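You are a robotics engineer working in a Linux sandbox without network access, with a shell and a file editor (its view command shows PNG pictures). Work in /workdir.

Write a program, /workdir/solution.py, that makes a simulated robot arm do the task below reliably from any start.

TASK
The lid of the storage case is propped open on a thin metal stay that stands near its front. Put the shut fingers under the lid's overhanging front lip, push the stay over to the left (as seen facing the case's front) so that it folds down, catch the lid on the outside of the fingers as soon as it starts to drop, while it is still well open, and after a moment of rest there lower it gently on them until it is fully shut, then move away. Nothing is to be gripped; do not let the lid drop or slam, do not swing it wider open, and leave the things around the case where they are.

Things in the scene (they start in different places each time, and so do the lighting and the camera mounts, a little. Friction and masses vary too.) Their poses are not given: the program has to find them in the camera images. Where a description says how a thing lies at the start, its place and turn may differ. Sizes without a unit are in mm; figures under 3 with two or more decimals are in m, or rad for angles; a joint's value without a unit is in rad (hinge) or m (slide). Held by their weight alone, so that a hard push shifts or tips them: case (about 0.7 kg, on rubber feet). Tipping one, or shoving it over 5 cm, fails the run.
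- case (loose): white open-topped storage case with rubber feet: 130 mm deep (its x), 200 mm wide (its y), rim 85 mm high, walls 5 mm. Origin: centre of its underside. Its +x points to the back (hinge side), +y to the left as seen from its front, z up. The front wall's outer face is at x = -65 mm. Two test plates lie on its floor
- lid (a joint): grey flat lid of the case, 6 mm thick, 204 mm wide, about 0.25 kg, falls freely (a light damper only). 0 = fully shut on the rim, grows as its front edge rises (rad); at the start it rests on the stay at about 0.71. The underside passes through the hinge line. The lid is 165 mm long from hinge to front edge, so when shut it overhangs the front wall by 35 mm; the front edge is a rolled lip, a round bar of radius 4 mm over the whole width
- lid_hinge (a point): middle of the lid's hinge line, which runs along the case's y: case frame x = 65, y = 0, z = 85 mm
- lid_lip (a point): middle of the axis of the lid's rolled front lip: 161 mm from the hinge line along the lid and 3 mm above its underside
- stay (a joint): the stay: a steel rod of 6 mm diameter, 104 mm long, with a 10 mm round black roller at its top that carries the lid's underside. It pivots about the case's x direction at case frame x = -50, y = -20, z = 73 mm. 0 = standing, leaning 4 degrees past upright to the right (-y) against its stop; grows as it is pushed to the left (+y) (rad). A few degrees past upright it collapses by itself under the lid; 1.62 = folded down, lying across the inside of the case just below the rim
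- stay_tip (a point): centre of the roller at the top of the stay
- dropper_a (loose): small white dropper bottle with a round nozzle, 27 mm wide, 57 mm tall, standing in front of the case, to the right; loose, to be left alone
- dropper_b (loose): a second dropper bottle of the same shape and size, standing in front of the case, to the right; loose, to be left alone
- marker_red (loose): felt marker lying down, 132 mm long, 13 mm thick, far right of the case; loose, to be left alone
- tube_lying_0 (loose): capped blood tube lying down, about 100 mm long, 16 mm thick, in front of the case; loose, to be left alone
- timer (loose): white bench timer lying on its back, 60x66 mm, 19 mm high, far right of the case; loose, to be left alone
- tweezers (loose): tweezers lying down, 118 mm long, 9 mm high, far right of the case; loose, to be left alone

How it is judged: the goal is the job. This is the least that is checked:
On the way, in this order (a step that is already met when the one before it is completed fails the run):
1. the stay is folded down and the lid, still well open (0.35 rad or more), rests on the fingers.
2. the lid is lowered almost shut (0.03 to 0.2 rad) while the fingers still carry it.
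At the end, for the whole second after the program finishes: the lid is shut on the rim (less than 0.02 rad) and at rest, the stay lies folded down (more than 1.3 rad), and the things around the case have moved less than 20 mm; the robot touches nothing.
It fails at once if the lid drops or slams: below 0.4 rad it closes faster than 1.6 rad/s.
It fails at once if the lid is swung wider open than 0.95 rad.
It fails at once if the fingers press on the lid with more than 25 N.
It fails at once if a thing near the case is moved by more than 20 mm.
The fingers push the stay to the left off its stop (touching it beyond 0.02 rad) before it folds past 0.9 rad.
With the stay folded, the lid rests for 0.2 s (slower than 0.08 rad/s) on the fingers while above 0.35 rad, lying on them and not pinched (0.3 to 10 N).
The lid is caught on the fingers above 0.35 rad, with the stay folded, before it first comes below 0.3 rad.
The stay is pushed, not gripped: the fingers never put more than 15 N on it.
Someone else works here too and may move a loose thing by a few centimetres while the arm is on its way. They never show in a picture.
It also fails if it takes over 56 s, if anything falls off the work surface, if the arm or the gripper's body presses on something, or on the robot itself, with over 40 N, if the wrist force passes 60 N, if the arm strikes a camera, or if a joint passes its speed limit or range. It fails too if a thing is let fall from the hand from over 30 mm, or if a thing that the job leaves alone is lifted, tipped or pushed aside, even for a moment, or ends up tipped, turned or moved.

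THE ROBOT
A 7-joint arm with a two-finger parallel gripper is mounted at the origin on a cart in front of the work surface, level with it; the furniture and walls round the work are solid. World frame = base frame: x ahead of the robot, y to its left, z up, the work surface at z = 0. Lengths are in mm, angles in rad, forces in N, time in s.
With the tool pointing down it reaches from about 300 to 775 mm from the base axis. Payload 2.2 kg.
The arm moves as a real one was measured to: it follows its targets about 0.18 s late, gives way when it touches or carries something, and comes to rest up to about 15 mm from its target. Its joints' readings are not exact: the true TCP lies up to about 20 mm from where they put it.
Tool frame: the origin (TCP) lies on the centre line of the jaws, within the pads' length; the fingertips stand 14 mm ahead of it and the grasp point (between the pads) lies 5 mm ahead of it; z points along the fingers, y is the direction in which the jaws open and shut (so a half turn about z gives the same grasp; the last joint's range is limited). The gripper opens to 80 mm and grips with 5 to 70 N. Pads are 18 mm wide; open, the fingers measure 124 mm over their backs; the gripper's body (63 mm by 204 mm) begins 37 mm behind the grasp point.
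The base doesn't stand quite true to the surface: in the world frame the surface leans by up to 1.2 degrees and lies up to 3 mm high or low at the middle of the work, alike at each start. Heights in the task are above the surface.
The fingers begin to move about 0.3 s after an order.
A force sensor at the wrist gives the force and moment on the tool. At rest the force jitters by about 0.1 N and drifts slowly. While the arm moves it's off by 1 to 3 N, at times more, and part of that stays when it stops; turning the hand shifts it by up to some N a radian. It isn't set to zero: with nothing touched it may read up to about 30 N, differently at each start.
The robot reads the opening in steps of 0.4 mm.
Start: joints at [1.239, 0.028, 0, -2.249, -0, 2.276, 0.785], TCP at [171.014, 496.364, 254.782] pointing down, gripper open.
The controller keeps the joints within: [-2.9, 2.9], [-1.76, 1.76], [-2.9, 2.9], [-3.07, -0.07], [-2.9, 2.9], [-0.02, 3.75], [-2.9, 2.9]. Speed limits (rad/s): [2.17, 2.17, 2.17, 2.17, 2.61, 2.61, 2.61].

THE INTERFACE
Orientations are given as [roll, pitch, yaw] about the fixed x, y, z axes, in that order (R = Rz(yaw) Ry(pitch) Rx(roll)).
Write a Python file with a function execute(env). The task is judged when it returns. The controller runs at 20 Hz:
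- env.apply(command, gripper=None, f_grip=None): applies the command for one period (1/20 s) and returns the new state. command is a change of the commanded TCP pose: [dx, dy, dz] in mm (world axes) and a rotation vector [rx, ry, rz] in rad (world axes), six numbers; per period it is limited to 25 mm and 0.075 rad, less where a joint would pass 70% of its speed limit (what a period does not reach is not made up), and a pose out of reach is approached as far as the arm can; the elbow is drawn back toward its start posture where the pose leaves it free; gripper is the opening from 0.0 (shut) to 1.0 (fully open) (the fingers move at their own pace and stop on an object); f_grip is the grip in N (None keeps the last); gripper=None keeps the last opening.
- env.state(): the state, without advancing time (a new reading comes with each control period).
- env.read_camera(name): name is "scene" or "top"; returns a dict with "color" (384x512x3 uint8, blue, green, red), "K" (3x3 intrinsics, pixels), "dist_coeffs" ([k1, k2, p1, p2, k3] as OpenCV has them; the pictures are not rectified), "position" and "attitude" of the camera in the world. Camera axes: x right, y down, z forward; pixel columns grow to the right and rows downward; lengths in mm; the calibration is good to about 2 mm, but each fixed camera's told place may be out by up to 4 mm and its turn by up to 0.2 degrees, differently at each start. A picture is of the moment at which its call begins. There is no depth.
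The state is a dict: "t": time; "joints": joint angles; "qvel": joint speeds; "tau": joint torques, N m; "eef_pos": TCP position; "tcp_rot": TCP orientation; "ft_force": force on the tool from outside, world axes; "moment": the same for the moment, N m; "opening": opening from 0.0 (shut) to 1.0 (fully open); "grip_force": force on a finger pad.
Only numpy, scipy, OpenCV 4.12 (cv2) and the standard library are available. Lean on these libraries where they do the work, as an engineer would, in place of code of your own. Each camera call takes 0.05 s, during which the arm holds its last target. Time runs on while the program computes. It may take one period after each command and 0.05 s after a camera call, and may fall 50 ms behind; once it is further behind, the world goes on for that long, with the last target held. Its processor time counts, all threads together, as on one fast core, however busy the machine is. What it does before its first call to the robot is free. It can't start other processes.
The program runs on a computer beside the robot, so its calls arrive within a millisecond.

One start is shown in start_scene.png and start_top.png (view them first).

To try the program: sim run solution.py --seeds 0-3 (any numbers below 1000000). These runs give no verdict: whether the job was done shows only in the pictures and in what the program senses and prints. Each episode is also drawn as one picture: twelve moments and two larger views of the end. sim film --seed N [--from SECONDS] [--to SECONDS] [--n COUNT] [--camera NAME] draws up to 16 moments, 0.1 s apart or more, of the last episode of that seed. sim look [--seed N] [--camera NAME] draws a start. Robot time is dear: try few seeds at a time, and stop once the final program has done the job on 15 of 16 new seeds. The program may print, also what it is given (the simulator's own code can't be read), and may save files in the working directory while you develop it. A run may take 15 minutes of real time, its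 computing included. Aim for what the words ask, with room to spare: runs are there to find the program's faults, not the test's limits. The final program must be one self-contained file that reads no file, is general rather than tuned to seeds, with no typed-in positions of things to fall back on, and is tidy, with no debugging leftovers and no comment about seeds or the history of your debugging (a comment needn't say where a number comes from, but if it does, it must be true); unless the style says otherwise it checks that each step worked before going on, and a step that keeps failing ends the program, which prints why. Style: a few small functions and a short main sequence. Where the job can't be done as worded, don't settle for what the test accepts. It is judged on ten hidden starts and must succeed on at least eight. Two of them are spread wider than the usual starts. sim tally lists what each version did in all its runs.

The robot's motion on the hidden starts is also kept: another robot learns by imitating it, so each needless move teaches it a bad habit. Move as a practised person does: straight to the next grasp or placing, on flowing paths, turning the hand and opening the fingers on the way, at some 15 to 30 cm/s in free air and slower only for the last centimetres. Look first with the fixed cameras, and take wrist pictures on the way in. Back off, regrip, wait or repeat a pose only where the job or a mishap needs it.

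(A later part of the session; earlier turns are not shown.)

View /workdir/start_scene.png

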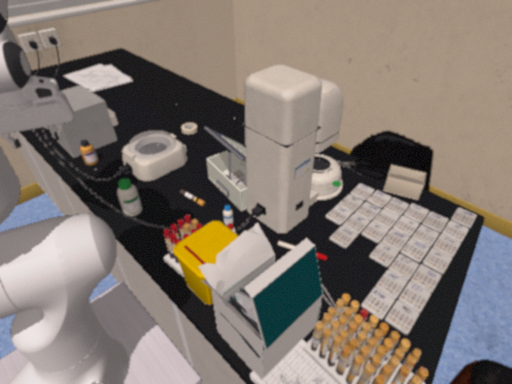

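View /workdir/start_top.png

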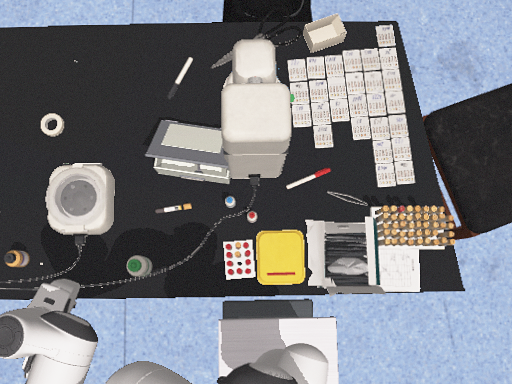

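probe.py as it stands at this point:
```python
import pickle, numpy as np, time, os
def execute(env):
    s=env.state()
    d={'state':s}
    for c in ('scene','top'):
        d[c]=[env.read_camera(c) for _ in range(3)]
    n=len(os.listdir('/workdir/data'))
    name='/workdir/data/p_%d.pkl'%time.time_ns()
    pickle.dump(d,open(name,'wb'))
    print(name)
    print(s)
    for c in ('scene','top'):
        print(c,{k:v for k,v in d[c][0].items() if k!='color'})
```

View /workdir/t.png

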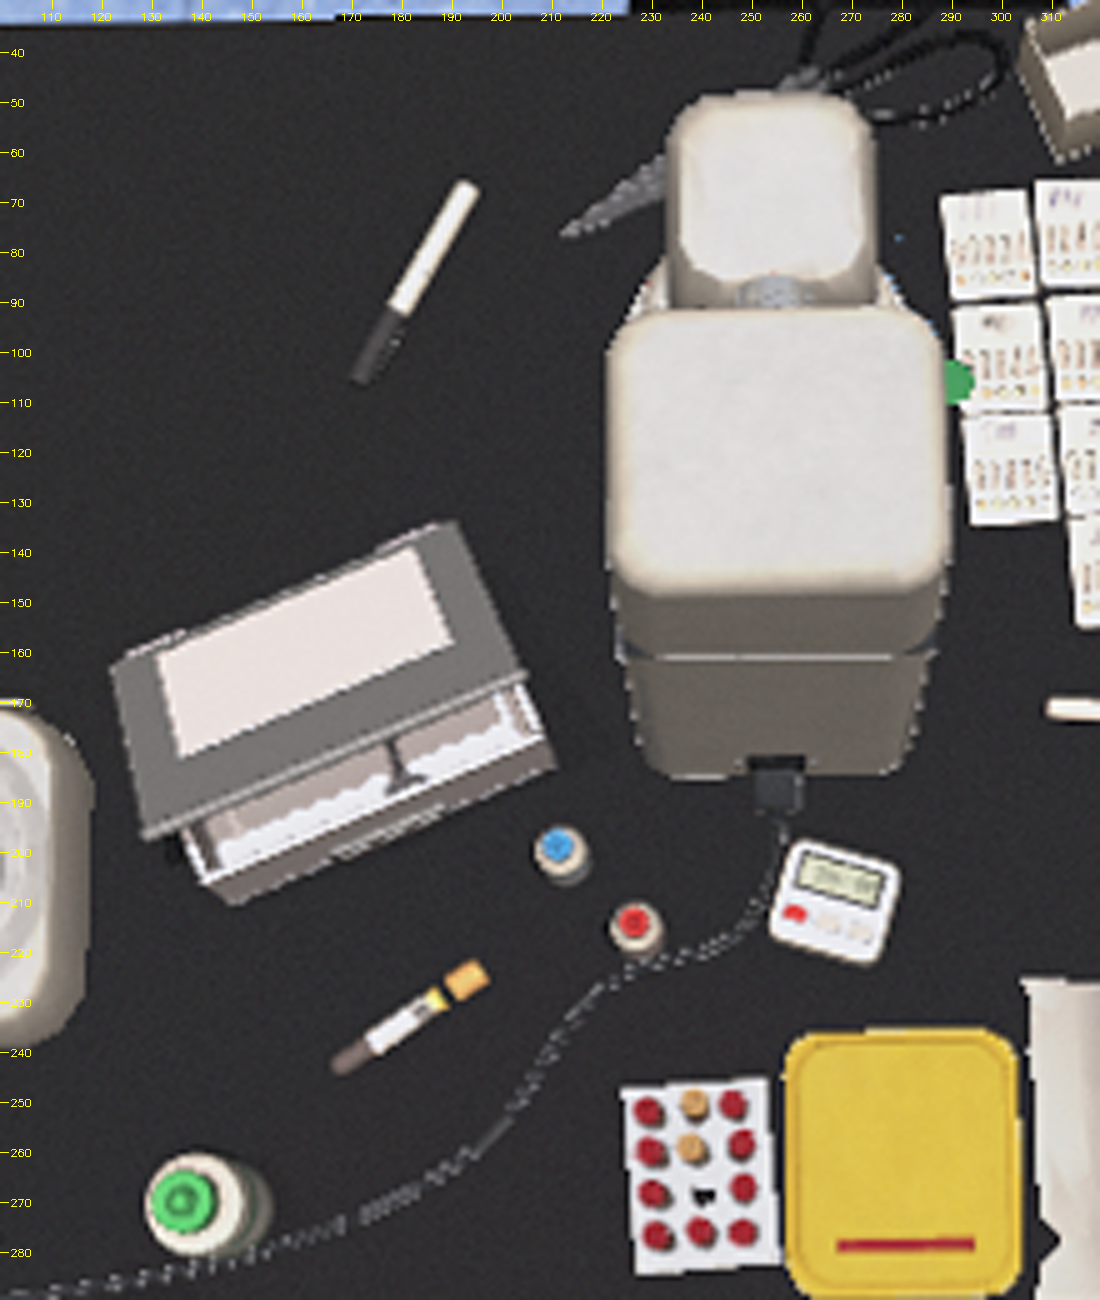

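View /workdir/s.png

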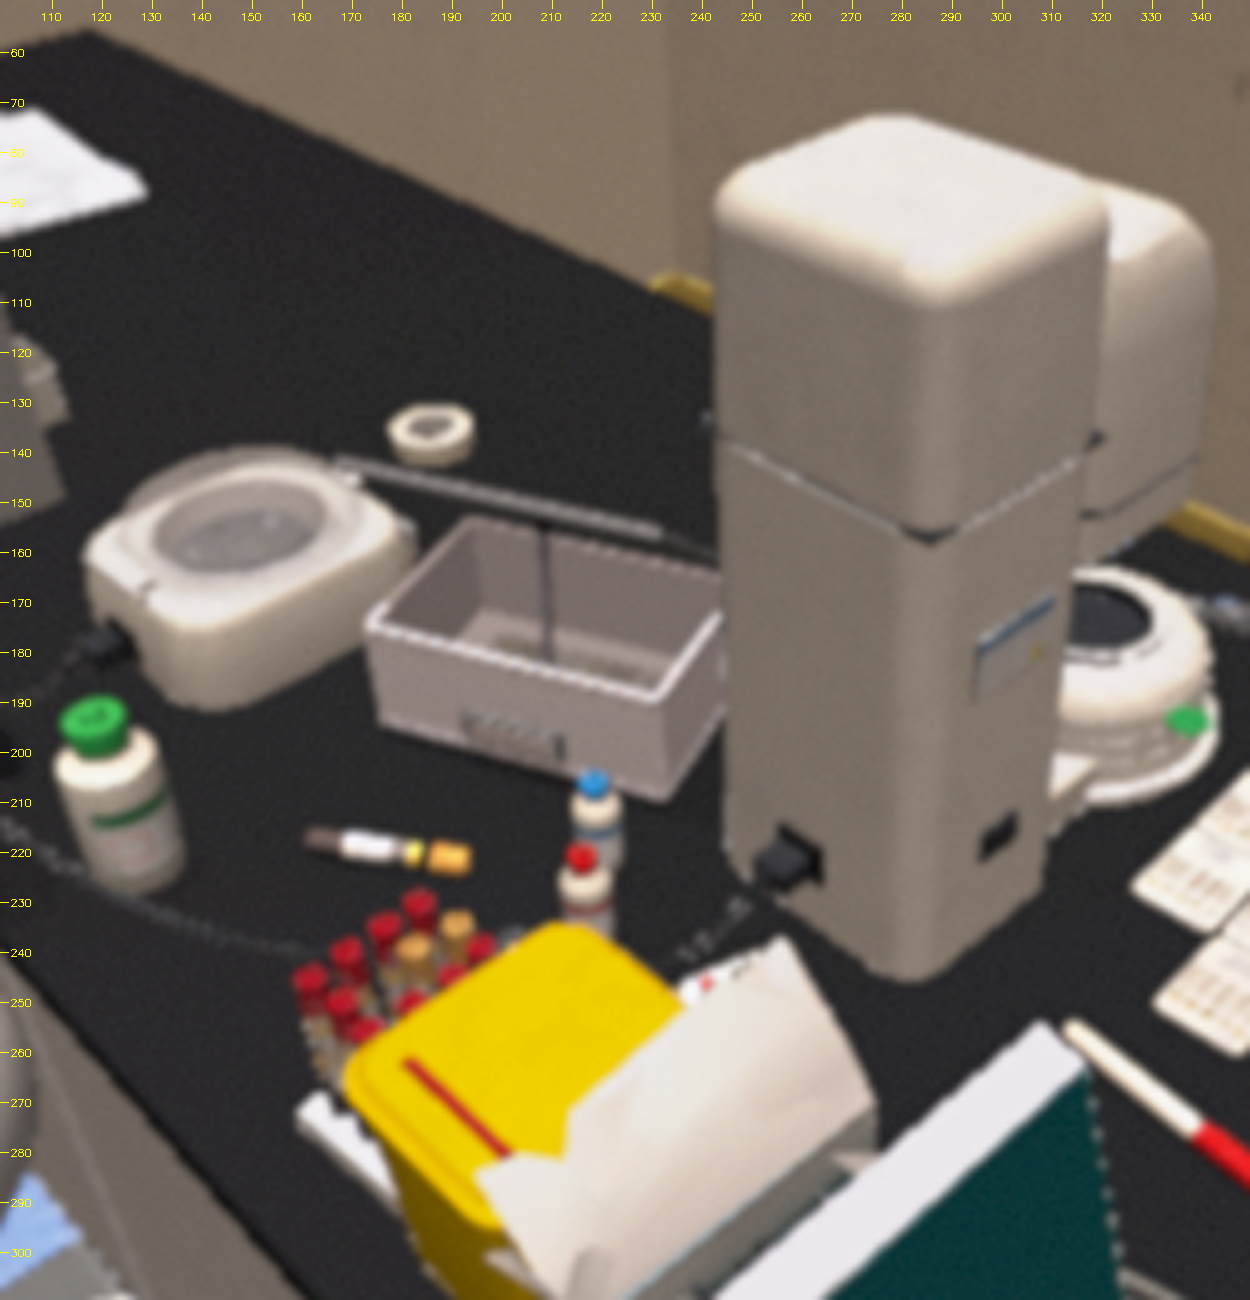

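```bash
cd /workdir; cat > geo.py <<'E'
import pickle,cv2,numpy as np
from scipy.spatial.transform import Rotation as Ro
def load(i):
    return pickle.load(open(f'data/s{i}.pkl','rb'))
def ray(c,uv):
    p=cv2.undistortPoints(np.array([[uv]],float),c['K'],c['dist_coeffs'])[0,0]
    d=Ro.from_euler('xyz',c['attitude']).apply([*p,1]); return c['position'],d/np.linalg.norm(d)
def atz(c,uv,z):
    o,d=ray(c,uv); return o+d*(z-o[2])/d[2]
def tri(a,ua,b,ub):
    o1,d1=ray(a,ua);o2,d2=ray(b,ub)
    t=np.linalg.lstsq(np.c_[d1,-d2],o2-o1,rcond=None)[0]
    p,q=o1+d1*t[0],o2+d2*t[1]; return ((p+q)/2).round(1),np.linalg.norm(p-q).round(1)
def proj(c,P):
    R=Ro.from_euler('xyz',c['attitude']).as_matrix()
    Q=(np.reshape(P,(-1,3))-c['position'])@R
    return cv2.projectPoints(Q,np.zeros(3),np.zeros(3),c['K'],c['dist_coeffs'])[0][:,0]
E
cat > g1.py <<'E'
from geo import *
d=load(5);T=d['top'][0];S=d['scene'][0]
t=lambda x,y:(100+x/5-.5,30+y/5-.5); s=lambda x,y:(100+x/5-.5,50+y/5-.5)
for n,a,b in [('rimFL',(200,882),(368,625)),('rimFR',(546,735),(658,700)),('botFL',(235,906),(380,722)),('botFR',(558,767),(665,802)),('lipL',(143,836),(335,460)),('lipR',(526,675),(662,532)),
 ('green',(182,1202),(93,717)),('blue',(557,845),(594,780)),('red',(634,921),(581,855)),('tower top',(778,445),(905,190)),('seamFR',(930,655),(930,538)),('seamFL',(625,655),(722,442)),('yellow BL',(795,1040),(565,925)),('yellow FL',(797,1290),(345,1075)),('tube',(648,1111),(420,903))]:
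    print(n,tri(T,t(*a),S,s(*b)))
for n,a in [('tower FL',(645,778)),('tower FR',(912,772)),('tube',(345,1062))]: print(n,atz(T,t(*a),0))
print('tower top L',atz(T,t(608,560),360),atz(T,t(608,330),360),atz(T,t(948,560),360))
print('centrifuge',atz(T,t(92,800),60),atz(T,t(85,980),60))
# lid label corners on lid plane
for i,pts in enumerate([((111,245),(299,246)),]): pass
E
python3 g1.py
```

```text
rimFL (array([467.9, 365.4,  75.2]), np.float64(3.3))
rimFR (array([542.3, 180.3,  82.2]), np.float64(0.4))
botFL (array([463.3, 360.7,   3.6]), np.float64(0.7))
botFR (array([540.9, 178.4,   4.3]), np.float64(1.1))
lipL (array([472.2, 371.9, 188.2]), np.float64(0.1))
lipR (array([550.8, 181.9, 192.7]), np.float64(2.7))
green (array([296.4, 365.9, 104.1]), np.float64(0.5))
blue (array([487.2, 175.6,  58.5]), np.float64(1.7))
red (array([444.3, 134.5,  58.6]), np.float64(0.3))
tower top (array([596.5,  61.1, 406.6]), np.float64(0.7))
seamFR (array([535.4, -12. , 290.3]), np.float64(5.4))
seamFL (array([542.5, 128.2, 274.3]), np.float64(8.0))
yellow BL (array([372. ,  51.1, 123.2]), np.float64(1.3))
yellow FL (array([248.7,  51.5, 122.8]), np.float64(4.0))
tube (array([339.8, 126.3, 104.8]), np.float64(1.9))
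tower FL [534.13290755 129.53853386   0.        ]
tower FR [535.30703576 -22.56254201   0.        ]
tube [375.5092146  298.18581622   0.        ]
tower top L [560.82725504 134.51824187 360.        ] [666.50557613 133.93158109 360.        ] [558.79622091 -13.41220916 360.        ]
centrifuge [514.81835792 429.21178206  60.        ] [416.39692292 430.01471671  60.        ]
```

```bash
cd /workdir; cat > kin.py <<'E'
import numpy as np
from scipy.spatial.transform import Rotation as Ro
DH=[(0,333,0),(0,0,-1),(0,316,1),(82.5,0,1),(-82.5,384,-1),(0,0,1),(88,0,1)]
Q0=np.array([1.239,0.028,0,-2.249,0,2.276,0.785])
LO=np.array([-2.9,-1.76,-2.9,-3.07,-2.9,-.02,-2.9]);HI=np.array([2.9,1.76,2.9,-.07,2.9,3.75,2.9])
def frames(q,tcp=103.4):
    T=np.eye(4);F=[]
    for (a,d,al),t in zip(DH,q):
        ca,sa=np.cos(al*np.pi/2),np.sin(al*np.pi/2);c,s=np.cos(t),np.sin(t)
        T=T@np.array([[c,-s,0,a],[s*ca,c*ca,-sa,-d*sa],[s*sa,c*sa,ca,d*ca],[0,0,0,1]]);F.append(T)
    E=np.eye(4);E[:3,:3]=Ro.from_euler('z',-np.pi/4).as_matrix();E[2,3]=107+tcp
    F.append(T@E);return F
def jac(q):
    F=frames(q);p=F[-1][:3,3]
    return np.array([np.r_[np.cross(f[:3,2],p-f[:3,3])/1000,f[:3,2]] for f in F[:7]]).T
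def ik(p,R,q,n=60,k=.1):
    q=q.copy()
    for i in range(n):
        T=frames(q)[-1];e=np.r_[(p-T[:3,3])/1000,Ro.from_matrix(R@T[:3,:3].T).as_rotvec()]
        J=jac(q);Ji=np.linalg.pinv(J)
        dq=Ji@e+k*(np.eye(7)-Ji@J)@(Q0-q)
        q=q+dq*min(1,.2/np.abs(dq).max())
    return q
def toolR(yaw,pitch,roll=0):
    return (Ro.from_euler('z',yaw)*Ro.from_euler('y',pitch-np.pi/2)*Ro.from_euler('x',np.pi)*Ro.from_euler('z',roll)).as_matrix()
if __name__=='__main__':
    np.set_printoptions(precision=2,suppress=True,linewidth=150)
    print(frames(Q0)[-1]); print(toolR(0,.7))
    for p in [(500,270),(560,200),(460,300),(480,200)]:
      for yaw in (-.5,0,.5):
        for ph in (30,40,50):
            o=[]
            for dx,z in((-60,190),(0,155),(-45,65)):
                q=ik(np.array([p[0]+dx*np.cos(yaw),p[1]+dx*np.sin(yaw),z]),toolR(yaw,np.radians(ph)),Q0,150)
                o.append(q)
            print(p,yaw,ph,*o)
E
python3 kin.py
```

```text
[[  0.33   0.95  -0.   170.95]
 [  0.95  -0.33  -0.   496.18]
 [ -0.    -0.    -1.   249.65]
 [  0.     0.     0.     1.  ]]
[[ 0.64 -0.    0.76]
 [-0.   -1.   -0.  ]
 [ 0.76  0.   -0.64]]
(500, 270) -0.5 30 [ 1.18  0.23 -0.35 -2.33 -1.39  2.19  3.22] [ 1.14  0.37 -0.45 -2.26 -1.48  2.33  3.27] [ 1.35  0.63 -0.57 -2.22 -1.4   2.43  3.45]
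(500, 270) -0.5 40 [ 1.14  0.18 -0.38 -2.34 -1.25  2.34  3.07] [ 1.18  0.35 -0.57 -2.26 -1.31  2.51  3.09] [ 1.97  1.2  -1.05 -2.33  0.54  2.96  2.02]
(500, 270) -0.5 50 [ 1.13  0.16 -0.43 -2.34 -1.06  2.46  2.87] [ 1.87  0.86 -1.2  -2.35  0.38  2.88  1.82] [ 1.84  1.   -0.99 -2.34  0.51  2.97  1.91]
(500, 270) 0 30 [ 0.9   0.06 -0.25 -2.53 -2.12  2.49  3.39] [ 0.65  0.26 -0.07 -2.35 -2.25  2.51  3.47] [ 0.62  0.43  0.04 -2.41 -2.32  2.31  3.66]
(500, 270) 0 40 [ 0.87  0.05 -0.29 -2.49 -1.95  2.69  3.18] [ 0.6   0.25 -0.09 -2.3  -2.07  2.72  3.26] [ 0.5   0.41  0.1  -2.36 -2.25  2.52  3.51]
(500, 270) 0 50 [ 0.88  0.06 -0.36 -2.48 -1.62  2.83  2.83] [ 0.72  0.27 -0.27 -2.28 -1.73  2.91  2.92] [ 0.42  0.41  0.11 -2.31 -2.09  2.72  3.31]
(500, 270) 0.5 30 [-1.56 -0.85  1.95 -2.71 -0.36  4.28  1.66] [-0.17  0.31  0.64 -2.34 -3.06  2.64  3.66] [ 0.09  0.43  0.36 -2.46 -3.13  2.38  3.75]
(500, 270) 0.5 40 [ 0.78  0.23 -0.32 -2.77 -0.1   3.86  0.9 ] [-0.91  0.93  1.28 -2.36 -2.47  2.56  2.47] [-0.89  1.07  1.11 -2.43 -2.77  2.44  2.61]
(500, 270) 0.5 50 [ 0.78  0.11 -0.32 -2.74 -0.13  3.55  0.9 ] [ 0.63  0.33 -0.17 -2.53 -0.16  3.56  0.94] [ 0.66  0.58 -0.19 -2.57 -0.12  3.85  0.94]
(560, 200) -0.5 30 [ 1.01  0.23 -0.4  -2.34 -1.57  2.32  3.22] [ 0.91  0.39 -0.43 -2.22 -1.66  2.44  3.29] [ 0.97  0.58 -0.38 -2.2  -1.69  2.4   3.51]
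(560, 200) -0.5 40 [ 1.01  0.2  -0.46 -2.33 -1.4   2.48  3.04] [ 1.02  0.4  -0.61 -2.21 -1.44  2.65  3.08] [ 0.97  0.56 -0.46 -2.2  -1.58  2.62  3.37]
(560, 200) -0.5 50 [ 1.06  0.19 -0.57 -2.33 -1.13  2.61  2.78] [ 1.61  0.82 -1.12 -2.31  0.42  2.99  1.64] [ 1.59  0.96 -0.92 -2.31  0.58  3.11  1.67]
(560, 200) 0 30 [ 0.66  0.1  -0.23 -2.46 -2.4   2.6   3.5 ] [ 0.32  0.31  0.06 -2.27 -2.47  2.59  3.52] [ 0.32  0.46  0.12 -2.36 -2.56  2.36  3.67]
(560, 200) 0 40 [ 0.58  0.11 -0.22 -2.4  -2.21  2.82  3.28] [ 0.21  0.32  0.12 -2.2  -2.27  2.79  3.27] [ 0.13  0.46  0.26 -2.3  -2.46  2.57  3.48]
(560, 200) 0 50 [ 0.64  0.13 -0.35 -2.39 -1.79  2.98  2.84] [ 0.36  0.33 -0.11 -2.18 -1.87  2.99  2.88] [ 0.03  0.48  0.3  -2.24 -2.25  2.75  3.22]
(560, 200) 0.5 30 [ 0.47  0.41 -0.3  -2.64 -0.39  4.13  0.96] [ 0.43  0.59 -0.22 -2.42 -0.34  4.09  0.97] [-1.26  1.57  1.13 -2.33 -2.98  2.54  2.14]
(560, 200) 0.5 40 [ 0.46  0.28 -0.3  -2.64 -0.49  3.84  1.02] [ 0.38  0.47 -0.17 -2.43 -0.42  3.81  1.01] [ 0.4   0.72 -0.19 -2.46 -0.33  4.08  0.93]
(560, 200) 0.5 50 [ 2.39 -0.33 -2.   -2.63  0.43  3.5   0.09] [ 0.18  0.39  0.04 -2.41 -0.49  3.51  1.01] [ 0.35  0.61 -0.14 -2.47 -0.39  3.8   0.94]
(460, 300) -0.5 30 [ 1.25  0.22 -0.31 -2.34 -1.3   2.12  3.23] [ 1.23  0.35 -0.43 -2.29 -1.4   2.26  3.27] [ 2.17  1.34 -1.09 -2.34  0.31  2.84  2.38]
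(460, 300) -0.5 40 [ 1.2   0.17 -0.32 -2.35 -1.19  2.26  3.09] [ 1.23  0.31 -0.5  -2.3  -1.26  2.42  3.12] [ 2.1   1.2  -1.07 -2.35  0.48  2.87  2.14]
(460, 300) -0.5 50 [ 1.17  0.14 -0.35 -2.36 -1.02  2.38  2.92] [ 1.36  0.31 -0.68 -2.31 -1.    2.59  2.87] [ 1.98  1.   -1.02 -2.36  0.47  2.9   2.02]
(460, 300) 0 30 [ 1.    0.03 -0.22 -2.58 -1.99  2.42  3.36] [ 0.8   0.22 -0.12 -2.41 -2.13  2.46  3.45] [ 0.78  0.42  0.01 -2.44 -2.2   2.28  3.66]
(460, 300) 0 40 [ 0.97  0.01 -0.26 -2.54 -1.83  2.6   3.16] [ 0.77  0.22 -0.15 -2.37 -1.97  2.66  3.25] [ 0.67  0.39  0.04 -2.4  -2.14  2.49  3.53]
(460, 300) 0 50 [ 0.94  0.01 -0.3  -2.53 -1.55  2.75  2.85] [ 0.85  0.23 -0.3  -2.35 -1.67  2.85  2.94] [ 0.61  0.38  0.03 -2.36 -2.    2.69  3.34]
(460, 300) 0.5 30 [ 1.   -0.03 -0.41 -2.6  -2.96  2.65  3.8 ] [ 0.34  0.21  0.24 -2.41 -2.97  2.61  3.77] [ 0.29  0.39  0.29 -2.53 -3.01  2.33  3.77]
(460, 300) 0.5 40 [-1.34 -0.55  1.85 -2.79 -0.41  3.93  1.54] [-0.85  0.85  1.3  -2.43 -2.47  2.5   2.61] [-0.72  0.88  1.08 -2.5  -2.77  2.4   2.87]
(460, 300) 0.5 50 [ 0.24  0.06  0.26 -2.39 -2.59  3.13  3.36] [ 0.85  0.31 -0.25 -2.59  0.03  3.58  0.89] [ 0.82  0.57 -0.2  -2.63  0.02  3.88  0.96]
(480, 200) -0.5 30 [ 1.02  0.07 -0.28 -2.53 -1.53  2.19  3.29] [ 0.96  0.23 -0.36 -2.44 -1.68  2.31  3.37] [ 1.05  0.46 -0.33 -2.4  -1.68  2.3   3.6 ]
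(480, 200) -0.5 40 [ 0.97  0.03 -0.3  -2.53 -1.41  2.35  3.13] [ 0.94  0.2  -0.42 -2.43 -1.55  2.49  3.2 ] [ 0.99  0.42 -0.36 -2.4  -1.63  2.49  3.48]
(480, 200) -0.5 50 [ 0.92  0.   -0.32 -2.53 -1.23  2.49  2.93] [ 0.99  0.19 -0.53 -2.43 -1.32  2.65  2.96] [ 1.04  0.41 -0.49 -2.4  -1.49  2.71  3.31]
(480, 200) 0 30 [ 1.   -0.09 -0.48 -2.7  -2.3   2.48  3.45] [ 0.62  0.15 -0.16 -2.51 -2.44  2.52  3.59] [ 0.54  0.35  0.02 -2.57 -2.49  2.27  3.77]
(480, 200) 0 40 [ 0.99 -0.09 -0.54 -2.65 -2.15  2.69  3.24] [ 0.52  0.15 -0.12 -2.44 -2.31  2.74  3.42] [ 0.38  0.32  0.11 -2.52 -2.45  2.51  3.64]
(480, 200) 0 50 [ 0.88 -0.08 -0.5  -2.62 -1.84  2.86  2.91] [ 0.49  0.17 -0.16 -2.4  -2.02  2.93  3.08] [ 0.21  0.33  0.2  -2.45 -2.33  2.71  3.44]
(480, 200) 0.5 30 [ 0.61  0.34 -0.35 -2.87 -0.27  4.27  0.9 ] [ 0.58  0.52 -0.27 -2.66 -0.23  4.24  0.93] [ 0.26  0.33  0.08 -2.61 -3.32  2.3   3.94]
(480, 200) 0.5 40 [ 0.65  0.17 -0.4  -2.89 -0.32  3.94  0.9 ] [ 0.57  0.38 -0.28 -2.68 -0.29  3.95  0.95] [-1.25  1.27  1.13 -2.56 -2.83  2.46  2.3 ]
(480, 200) 0.5 50 [ 0.71  0.03 -0.47 -2.87 -0.4   3.61  0.95] [ 0.51  0.26 -0.23 -2.66 -0.39  3.65  1.  ] [-1.11  1.02  1.13 -2.51 -2.54  2.57  2.33]
```

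```bash
cd /workdir; cat > probe.py <<'E'
import pickle, time
def execute(env):
    d={c:[env.read_camera(c)] for c in ('scene','top')}
    name='/workdir/data/p_%d.pkl'%time.time_ns()
    pickle.dump(d,open(name,'wb'))
    print(name)
E
sim run probe.py --seeds 8-31 > out.txt; python3 - <<'E'
import re,os
for s,n in re.findall(r'seed (\d+):.*?(/workdir/data/p_\d+.pkl)',open('out.txt').read(),re.S): os.rename(n,f'data/s{s}.pkl')
import pickle,cv2,numpy as np
T=[cv2.resize(pickle.load(open(f'data/s{i}.pkl','rb'))['top'][0]['color'][70:260,90:300],None,fx=1.6,fy=1.6,interpolation=cv2.INTER_CUBIC) for i in range(8,32)]
cv2.imwrite('t.png',np.vstack([np.hstack(T[i:i+6]) for i in range(0,24,6)]))
E
```

View /workdir/t.png

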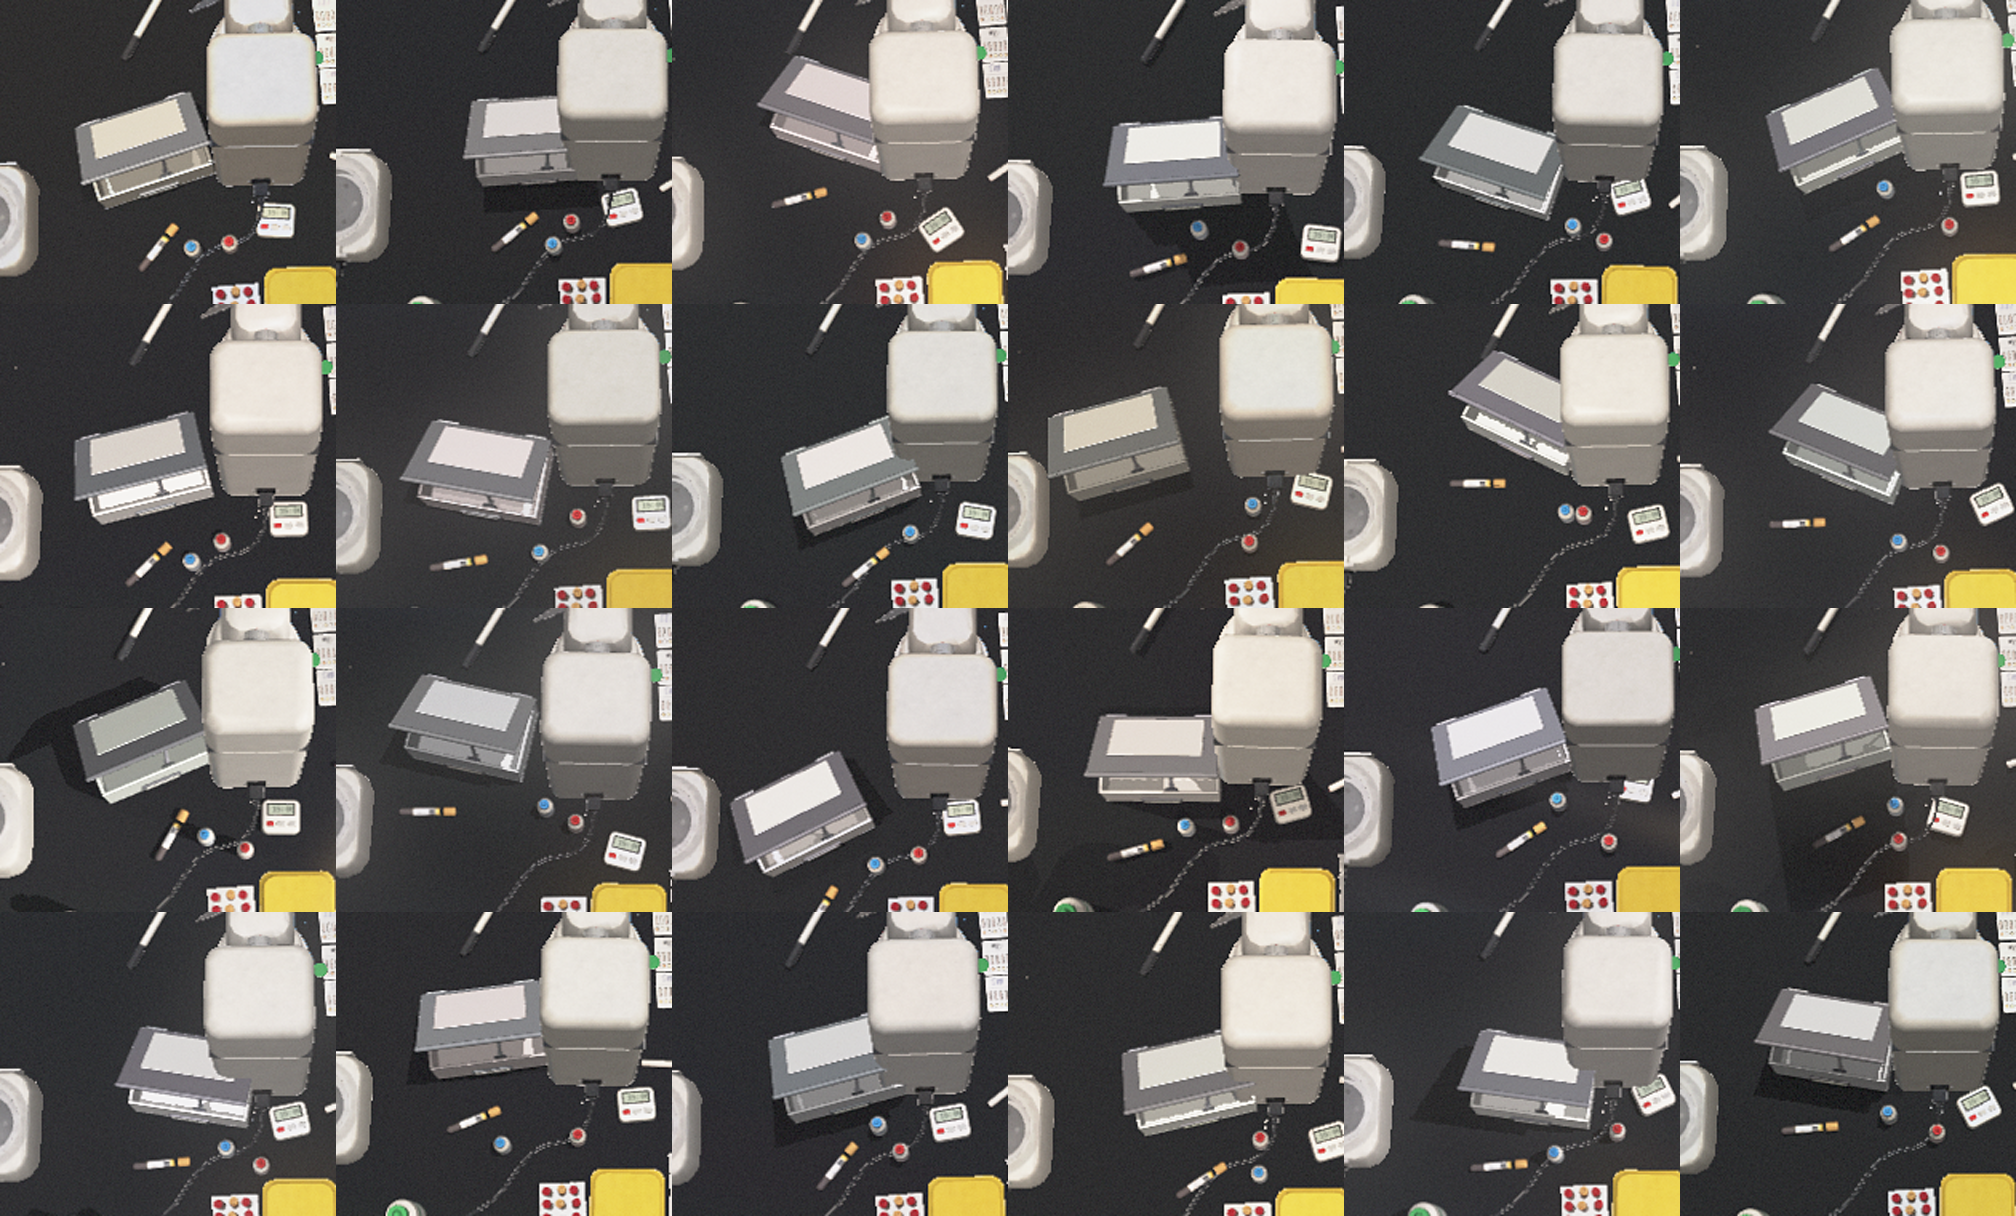

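```bash
cd /workdir; cat > cf.py <<'E'
import numpy as np, cv2, time
from scipy.spatial.transform import Rotation as Ro
from scipy.optimize import least_squares
from scipy.ndimage import map_coordinates
from geo import load
class View:
    def __init__(s,c):
        s.K,s.k,s.o=c['K'],c['dist_coeffs'],c['position']
        s.R=Ro.from_euler('xyz',c['attitude']).as_matrix(); s.color=c['color']
        s.g=cv2.GaussianBlur(np.sqrt(cv2.cvtColor(c['color'],cv2.COLOR_BGR2GRAY).astype(np.float32))*16,(0,0),.6)
    def px(s,P):
        Q=(P-s.o)@s.R;u=Q[...,:2]/Q[...,2:];r=(u*u).sum(-1,keepdims=True)
        return u*(1+s.k[0]*r)*s.K[0,0]+s.K[:2,2]
    def at(s,uv): return map_coordinates(s.g,[uv[...,1],uv[...,0]],order=1,mode='nearest')
TH=.71
def lid(d,y,h,th=TH): return np.array([65-d*np.cos(th)+h*np.sin(th),y,85+d*np.sin(th)+h*np.cos(th)])
def edges(m):
    d0,d1,w,back,side,lipf,bot=m
    A=np.array
    # start, end, brighter on the left when looking from camera
    top=[(lid(d0,w,6),lid(d0,-w,6)),(lid(d0,-w,6),lid(d1,-w,6)),(lid(d1,-w,6),lid(d1,w,6)),(lid(d1,w,6),lid(d0,w,6)),
      (lid(back,102,6),lid(back,-102,6)),(lid(0,-side,6),lid(160,-side,6)),(lid(160,side,6),lid(0,side,6)),
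      (A([-65,-100,bot]),A([-65,100,bot])),(A([-65,100,bot]),A([-65,100,85]))]
    return top
def samples(E,step=8):
    P=[];D=[];I=[]
    for i,(a,b) in enumerate(E):
        n=max(3,int(np.linalg.norm(b-a)/step)) if not isinstance(step,list) else step[i]
        t=np.linspace(.06,.94,n)[:,None];P.append(a+(b-a)*t);D.append(np.tile((b-a)/np.linalg.norm(b-a),(n,1)));I+= [i]*n
    return np.vstack(P),np.vstack(D),np.array(I)
def place(P,p):
    c,s=np.cos(p[2]),np.sin(p[2]);return P@np.array([[c,s,0],[-s,c,0],[0,0,1]])+[p[0],p[1],0]
def normals(v,P,D,p):
    u=v.px(place(P,p));t=v.px(place(P+D,p))-u;t/=np.linalg.norm(t,axis=1,keepdims=True)
    return u,np.c_[-t[:,1],t[:,0]]
M0=[25,120,75,0,102,165,3]
def coarse(v,m):
    P,D,I=samples(edges(m),10)
    gx=cv2.Sobel(cv2.GaussianBlur(v.g,(0,0),1),-1,1,0)/8;gy=cv2.Sobel(cv2.GaussianBlur(v.g,(0,0),1),-1,0,1)/8
    mag=np.hypot(gx,gy)+4;gx/=mag;gy/=mag
    c0=np.array([560,250.]);best=[]
    u0=v.px(np.r_[c0,130]);r=70
    for yaw in np.arange(-.9,.91,.05):
        u,n=normals(v,P,D,[*c0,yaw]);u=np.round(u).astype(int);S=np.zeros((2*r+1,)*2,np.float32)
        for (a,b),(nx,ny) in zip(u,n):
            w=np.s_[b-r:b+r+1,a-r:a+r+1];S+=gx[w]*np.float32(nx)+gy[w]*np.float32(ny)
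        _,s,_,l=cv2.minMaxLoc(S);best.append((s/len(P),yaw,np.array(l)-r))
    s,yaw,l=max(best,key=lambda b:b[0])
    xy=least_squares(lambda x:v.px(np.r_[x,130])-u0-l,c0).x
    return np.r_[xy,yaw],s
def search(v,u,n,r):
    t=np.arange(-r,r+.01,.25);q=u[:,None]+n[:,None]*t[:,None]
    g=v.at(q+n[:,None]*.7)-v.at(q-n[:,None]*.7);k=g.argmax(1)
    ok=(k>0)&(k<len(t)-1)&(g.max(1)>6)
    return u+n*t[k][:,None],ok
def refine(v,p,m,free=False):
    N=[int((samples(edges(M0),5)[2]==i).sum()) for i in range(len(edges(m)))]
    m=np.array(m,float)
    for r in (6,4,2.5,2):
        P,D,I=samples(edges(m),N);u,n=normals(v,P,D,p);e,ok=search(v,u,n,r)
        f=lambda x:((v.px(place(P,x))-e)*n).sum(1)[ok]
        p=least_squares(f,p,loss='cauchy',f_scale=.7,x_scale=[1,1,.01]).x
    res=((v.px(place(P,p))-e)*n).sum(1)
    return p,res,ok,I,v.px(place(P,p))
if __name__=='__main__':
    np.set_printoptions(precision=2,suppress=True,linewidth=170)
    out=[];R=[];PP=[]
    for i in range(32):
        v=View(load(i)['top'][0]);t=time.time();p0,s=coarse(v,M0);t1=time.time();p,res,ok,I,u=refine(v,p0,M0)
        r=[np.median(res[ok&(I==k)]) if (ok&(I==k)).sum()>3 else np.nan for k in range(I.max()+1)];R.append(r);PP.append(p)
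        print(i,p0,round(s,2),p,np.array(r),round(np.mean(ok&(abs(res)<1)),2),round(t1-t,2),round(time.time()-t1,2))
        im=cv2.resize(v.color[80:240,100:270],None,fx=3,fy=3,interpolation=cv2.INTER_CUBIC)
        for a,o in zip(u,ok): cv2.circle(im,tuple(np.round((a-[100,80]+.5)*3-.5).astype(int)),1,(0,255,0) if o else (0,0,255),-1)
        out.append(im)
    print(np.nanmedian(R,0)); np.save('poses.npy',PP)
    cv2.imwrite('t.png',np.vstack([np.hstack(out[i:i+4]) for i in (0,4,24)]))
E
python3 cf.py
```

View /workdir/t.png

```text
0 [631.39 236.59   0.  ] 0.57 [633.79 237.93  -0.02] [ 1.8  -0.27 -0.54  0.24 -0.93   nan -0.24  0.46 -0.28] 0.67 0.08 0.01
1 [631.48 291.46   0.55] 0.69 [633.85 293.08   0.56] [ 1.73 -0.25 -0.98 -0.01 -1.01 -0.38 -0.24  0.24 -0.23] 0.76 0.08 0.01
2 [607.   202.67  -0.3 ] 0.54 [603.21 201.69  -0.33] [ 1.83 -0.78 -0.58  0.26 -1.15 -0.5  -0.22  0.28 -0.07] 0.55 0.07 0.01
3 [599.37 203.6    0.15] 0.53 [599.35 202.18   0.13] [ 1.89   nan -0.96  0.03 -0.84   nan  0.04  0.36 -0.59] 0.55 0.07 0.02
4 [633.21 239.56   0.15] 0.52 [634.98 240.37   0.15] [ 1.87 -0.48 -1.01  0.25 -0.75 -1.48 -0.24  0.37 -0.33] 0.62 0.07 0.01
5 [563.39 296.98   0.4 ] 0.75 [562.24 297.31   0.4 ] [ 1.88 -0.23 -0.9  -0.01 -0.6  -0.47 -0.5   0.36 -0.59] 0.75 0.07 0.01
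6 [605.11 273.21   0.2 ] 0.71 [606.45 273.4    0.21] [ 1.84 -0.5  -1.09  0.26 -0.89  0.01 -0.23  0.38 -0.31] 0.73 0.08 0.01
7 [549.9  275.07  -0.2 ] 0.68 [550.01 278.59  -0.24] [ 1.83 -0.4  -0.14  0.2  -0.77  0.01 -0.31  0.63 -0.44] 0.56 0.07 0.01
8 [589.31 250.04   0.3 ] 0.76 [589.22 249.66   0.29] [ 1.81 -0.25 -1.06  0.01 -0.94 -0.25 -0.24  0.2  -0.27] 0.74 0.07 0.01
9 [601.04 191.13   0.1 ] 0.53 [599.73 189.31   0.07] [  nan   nan -1.11  0.26 -0.9    nan  0.01  0.16 -0.43] 0.52 0.07 0.01
10 [645.13 200.03  -0.3 ] 0.47 [643.88 201.23  -0.35] [ 1.83   nan -0.59  0.27 -1.16   nan -0.22  0.29 -0.06] 0.56 0.07 0.01
11 [565.86 219.6    0.1 ] 0.65 [565.91 220.38   0.09] [ 1.72 -0.24 -1.11  0.25 -1.14   nan -0.01  0.41 -0.33] 0.55 0.07 0.01
12 [552.59 228.76  -0.3 ] 0.63 [554.82 232.    -0.28] [ 1.63 -0.45 -0.13  0.23 -1.37  1.54 -0.25  0.62 -0.16] 0.54 0.07 0.01
13 [596.65 242.44   0.4 ] 0.66 [597.89 242.77   0.4 ] [ 1.92  0.01 -0.68  0.26 -0.33 -0.23 -0.23  0.58 -0.32] 0.72 0.08 0.01
14 [567.79 265.61   0.25] 0.78 [568.   264.7    0.25] [ 1.89 -0.24 -0.89  0.25 -0.86 -0.23 -0.24  0.37 -0.34] 0.78 0.08 0.01
15 [546.95 254.84  -0.15] 0.67 [548.69 257.28  -0.17] [ 1.39 -0.43 -0.13 -0.02 -0.62  1.31 -0.25  1.08 -0.2 ] 0.53 0.07 0.02
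16 [535.96 205.22   0.35] 0.67 [532.11 205.74   0.36] [  nan  0.02 -1.4   0.25 -0.61 -0.73  0.    0.36 -0.57] 0.6 0.08 0.02
17 [581.92 316.22   0.25] 0.7 [582.32 315.6    0.26] [ 1.87 -0.74 -1.01  0.27 -1.11  0.24 -0.23  0.36 -0.33] 0.72 0.08 0.01
18 [657.47 204.08  -0.4 ] 0.48 [654.54 205.23  -0.46] [ 1.78   nan -0.32  0.28 -1.21   nan -0.22  0.22 -0.02] 0.57 0.08 0.01
19 [610.52 213.68  -0.35] 0.52 [606.46 214.08  -0.41] [ 1.84 -0.87 -0.36  0.25 -1.16  0.74 -0.25  0.37  0.16] 0.55 0.08 0.01
20 [604.88 239.93   0.4 ] 0.68 [605.49 239.56   0.38] [ 1.95  0.01 -0.96  0.26 -0.54 -0.23  0.01  0.43 -0.33] 0.72 0.08 0.01
21 [651.42 270.51  -0.15] 0.58 [648.92 274.02  -0.19] [ 1.83 -0.45 -0.58  0.21 -0.92  1.31 -0.29  0.42 -0.1 ] 0.69 0.08 0.01
22 [498.68 286.66   0.45] 0.79 [495.76 286.35   0.47] [ 1.95 -0.22 -0.96  0.01 -0.31 -0.23 -0.25  0.81 -0.15] 0.71 0.07 0.01
23 [566.04 226.95   0.05] 0.67 [566.52 227.3    0.02] [ 1.79 -0.5  -0.81  0.24 -1.43 -0.5  -0.22  0.5  -0.27] 0.58 0.08 0.01
24 [578.35 255.6    0.35] 0.75 [577.82 253.46   0.35] [  nan -0.25 -1.36  0.02 -0.9  -0.25 -0.23  0.16 -0.55] 0.72 0.07 0.01
25 [605.42 249.49   0.3 ] 0.7 [605.58 249.55   0.32] [  nan -0.23 -1.48 -0.   -0.9  -0.36 -0.26  0.15 -0.81] 0.7 0.07 0.01
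26 [554.33 172.01  -0.15] 0.47 [554.26 173.41  -0.16] [ 1.83 -0.48 -0.6   0.25 -0.43  1.4  -0.01  0.42 -0.07] 0.53 0.08 0.01
27 [619.58 242.36   0.15] 0.53 [621.56 240.27   0.16] [ 1.79 -0.51 -0.92  0.01 -0.96   nan  0.01  0.21 -0.4 ] 0.64 0.08 0.01
28 [575.05 206.6    0.25] 0.57 [573.92 205.15   0.24] [ 1.92   nan -1.16  0.24 -0.85   nan -0.    0.33 -0.35] 0.53 0.08 0.01
29 [560.29 203.62   0.25] 0.57 [559.39 201.91   0.23] [  nan   nan -1.18  0.26 -1.05   nan -0.01  0.3  -0.6 ] 0.5 0.08 0.01
30 [532.09 184.09  -0.1 ] 0.63 [532.27 185.76  -0.12] [ 1.54 -0.55 -0.54  0.29 -1.46  0.47 -0.19  0.5  -0.23] 0.62 0.08 0.01
31 [616.67 236.04  -0.15] 0.61 [618.81 237.87  -0.16] [ 1.85 -0.49 -0.84  0.23 -0.93  1.01 -0.25  0.34 -0.07] 0.65 0.07 0.01
[ 1.83 -0.42 -0.91  0.25 -0.91 -0.23 -0.23  0.37 -0.32]
```

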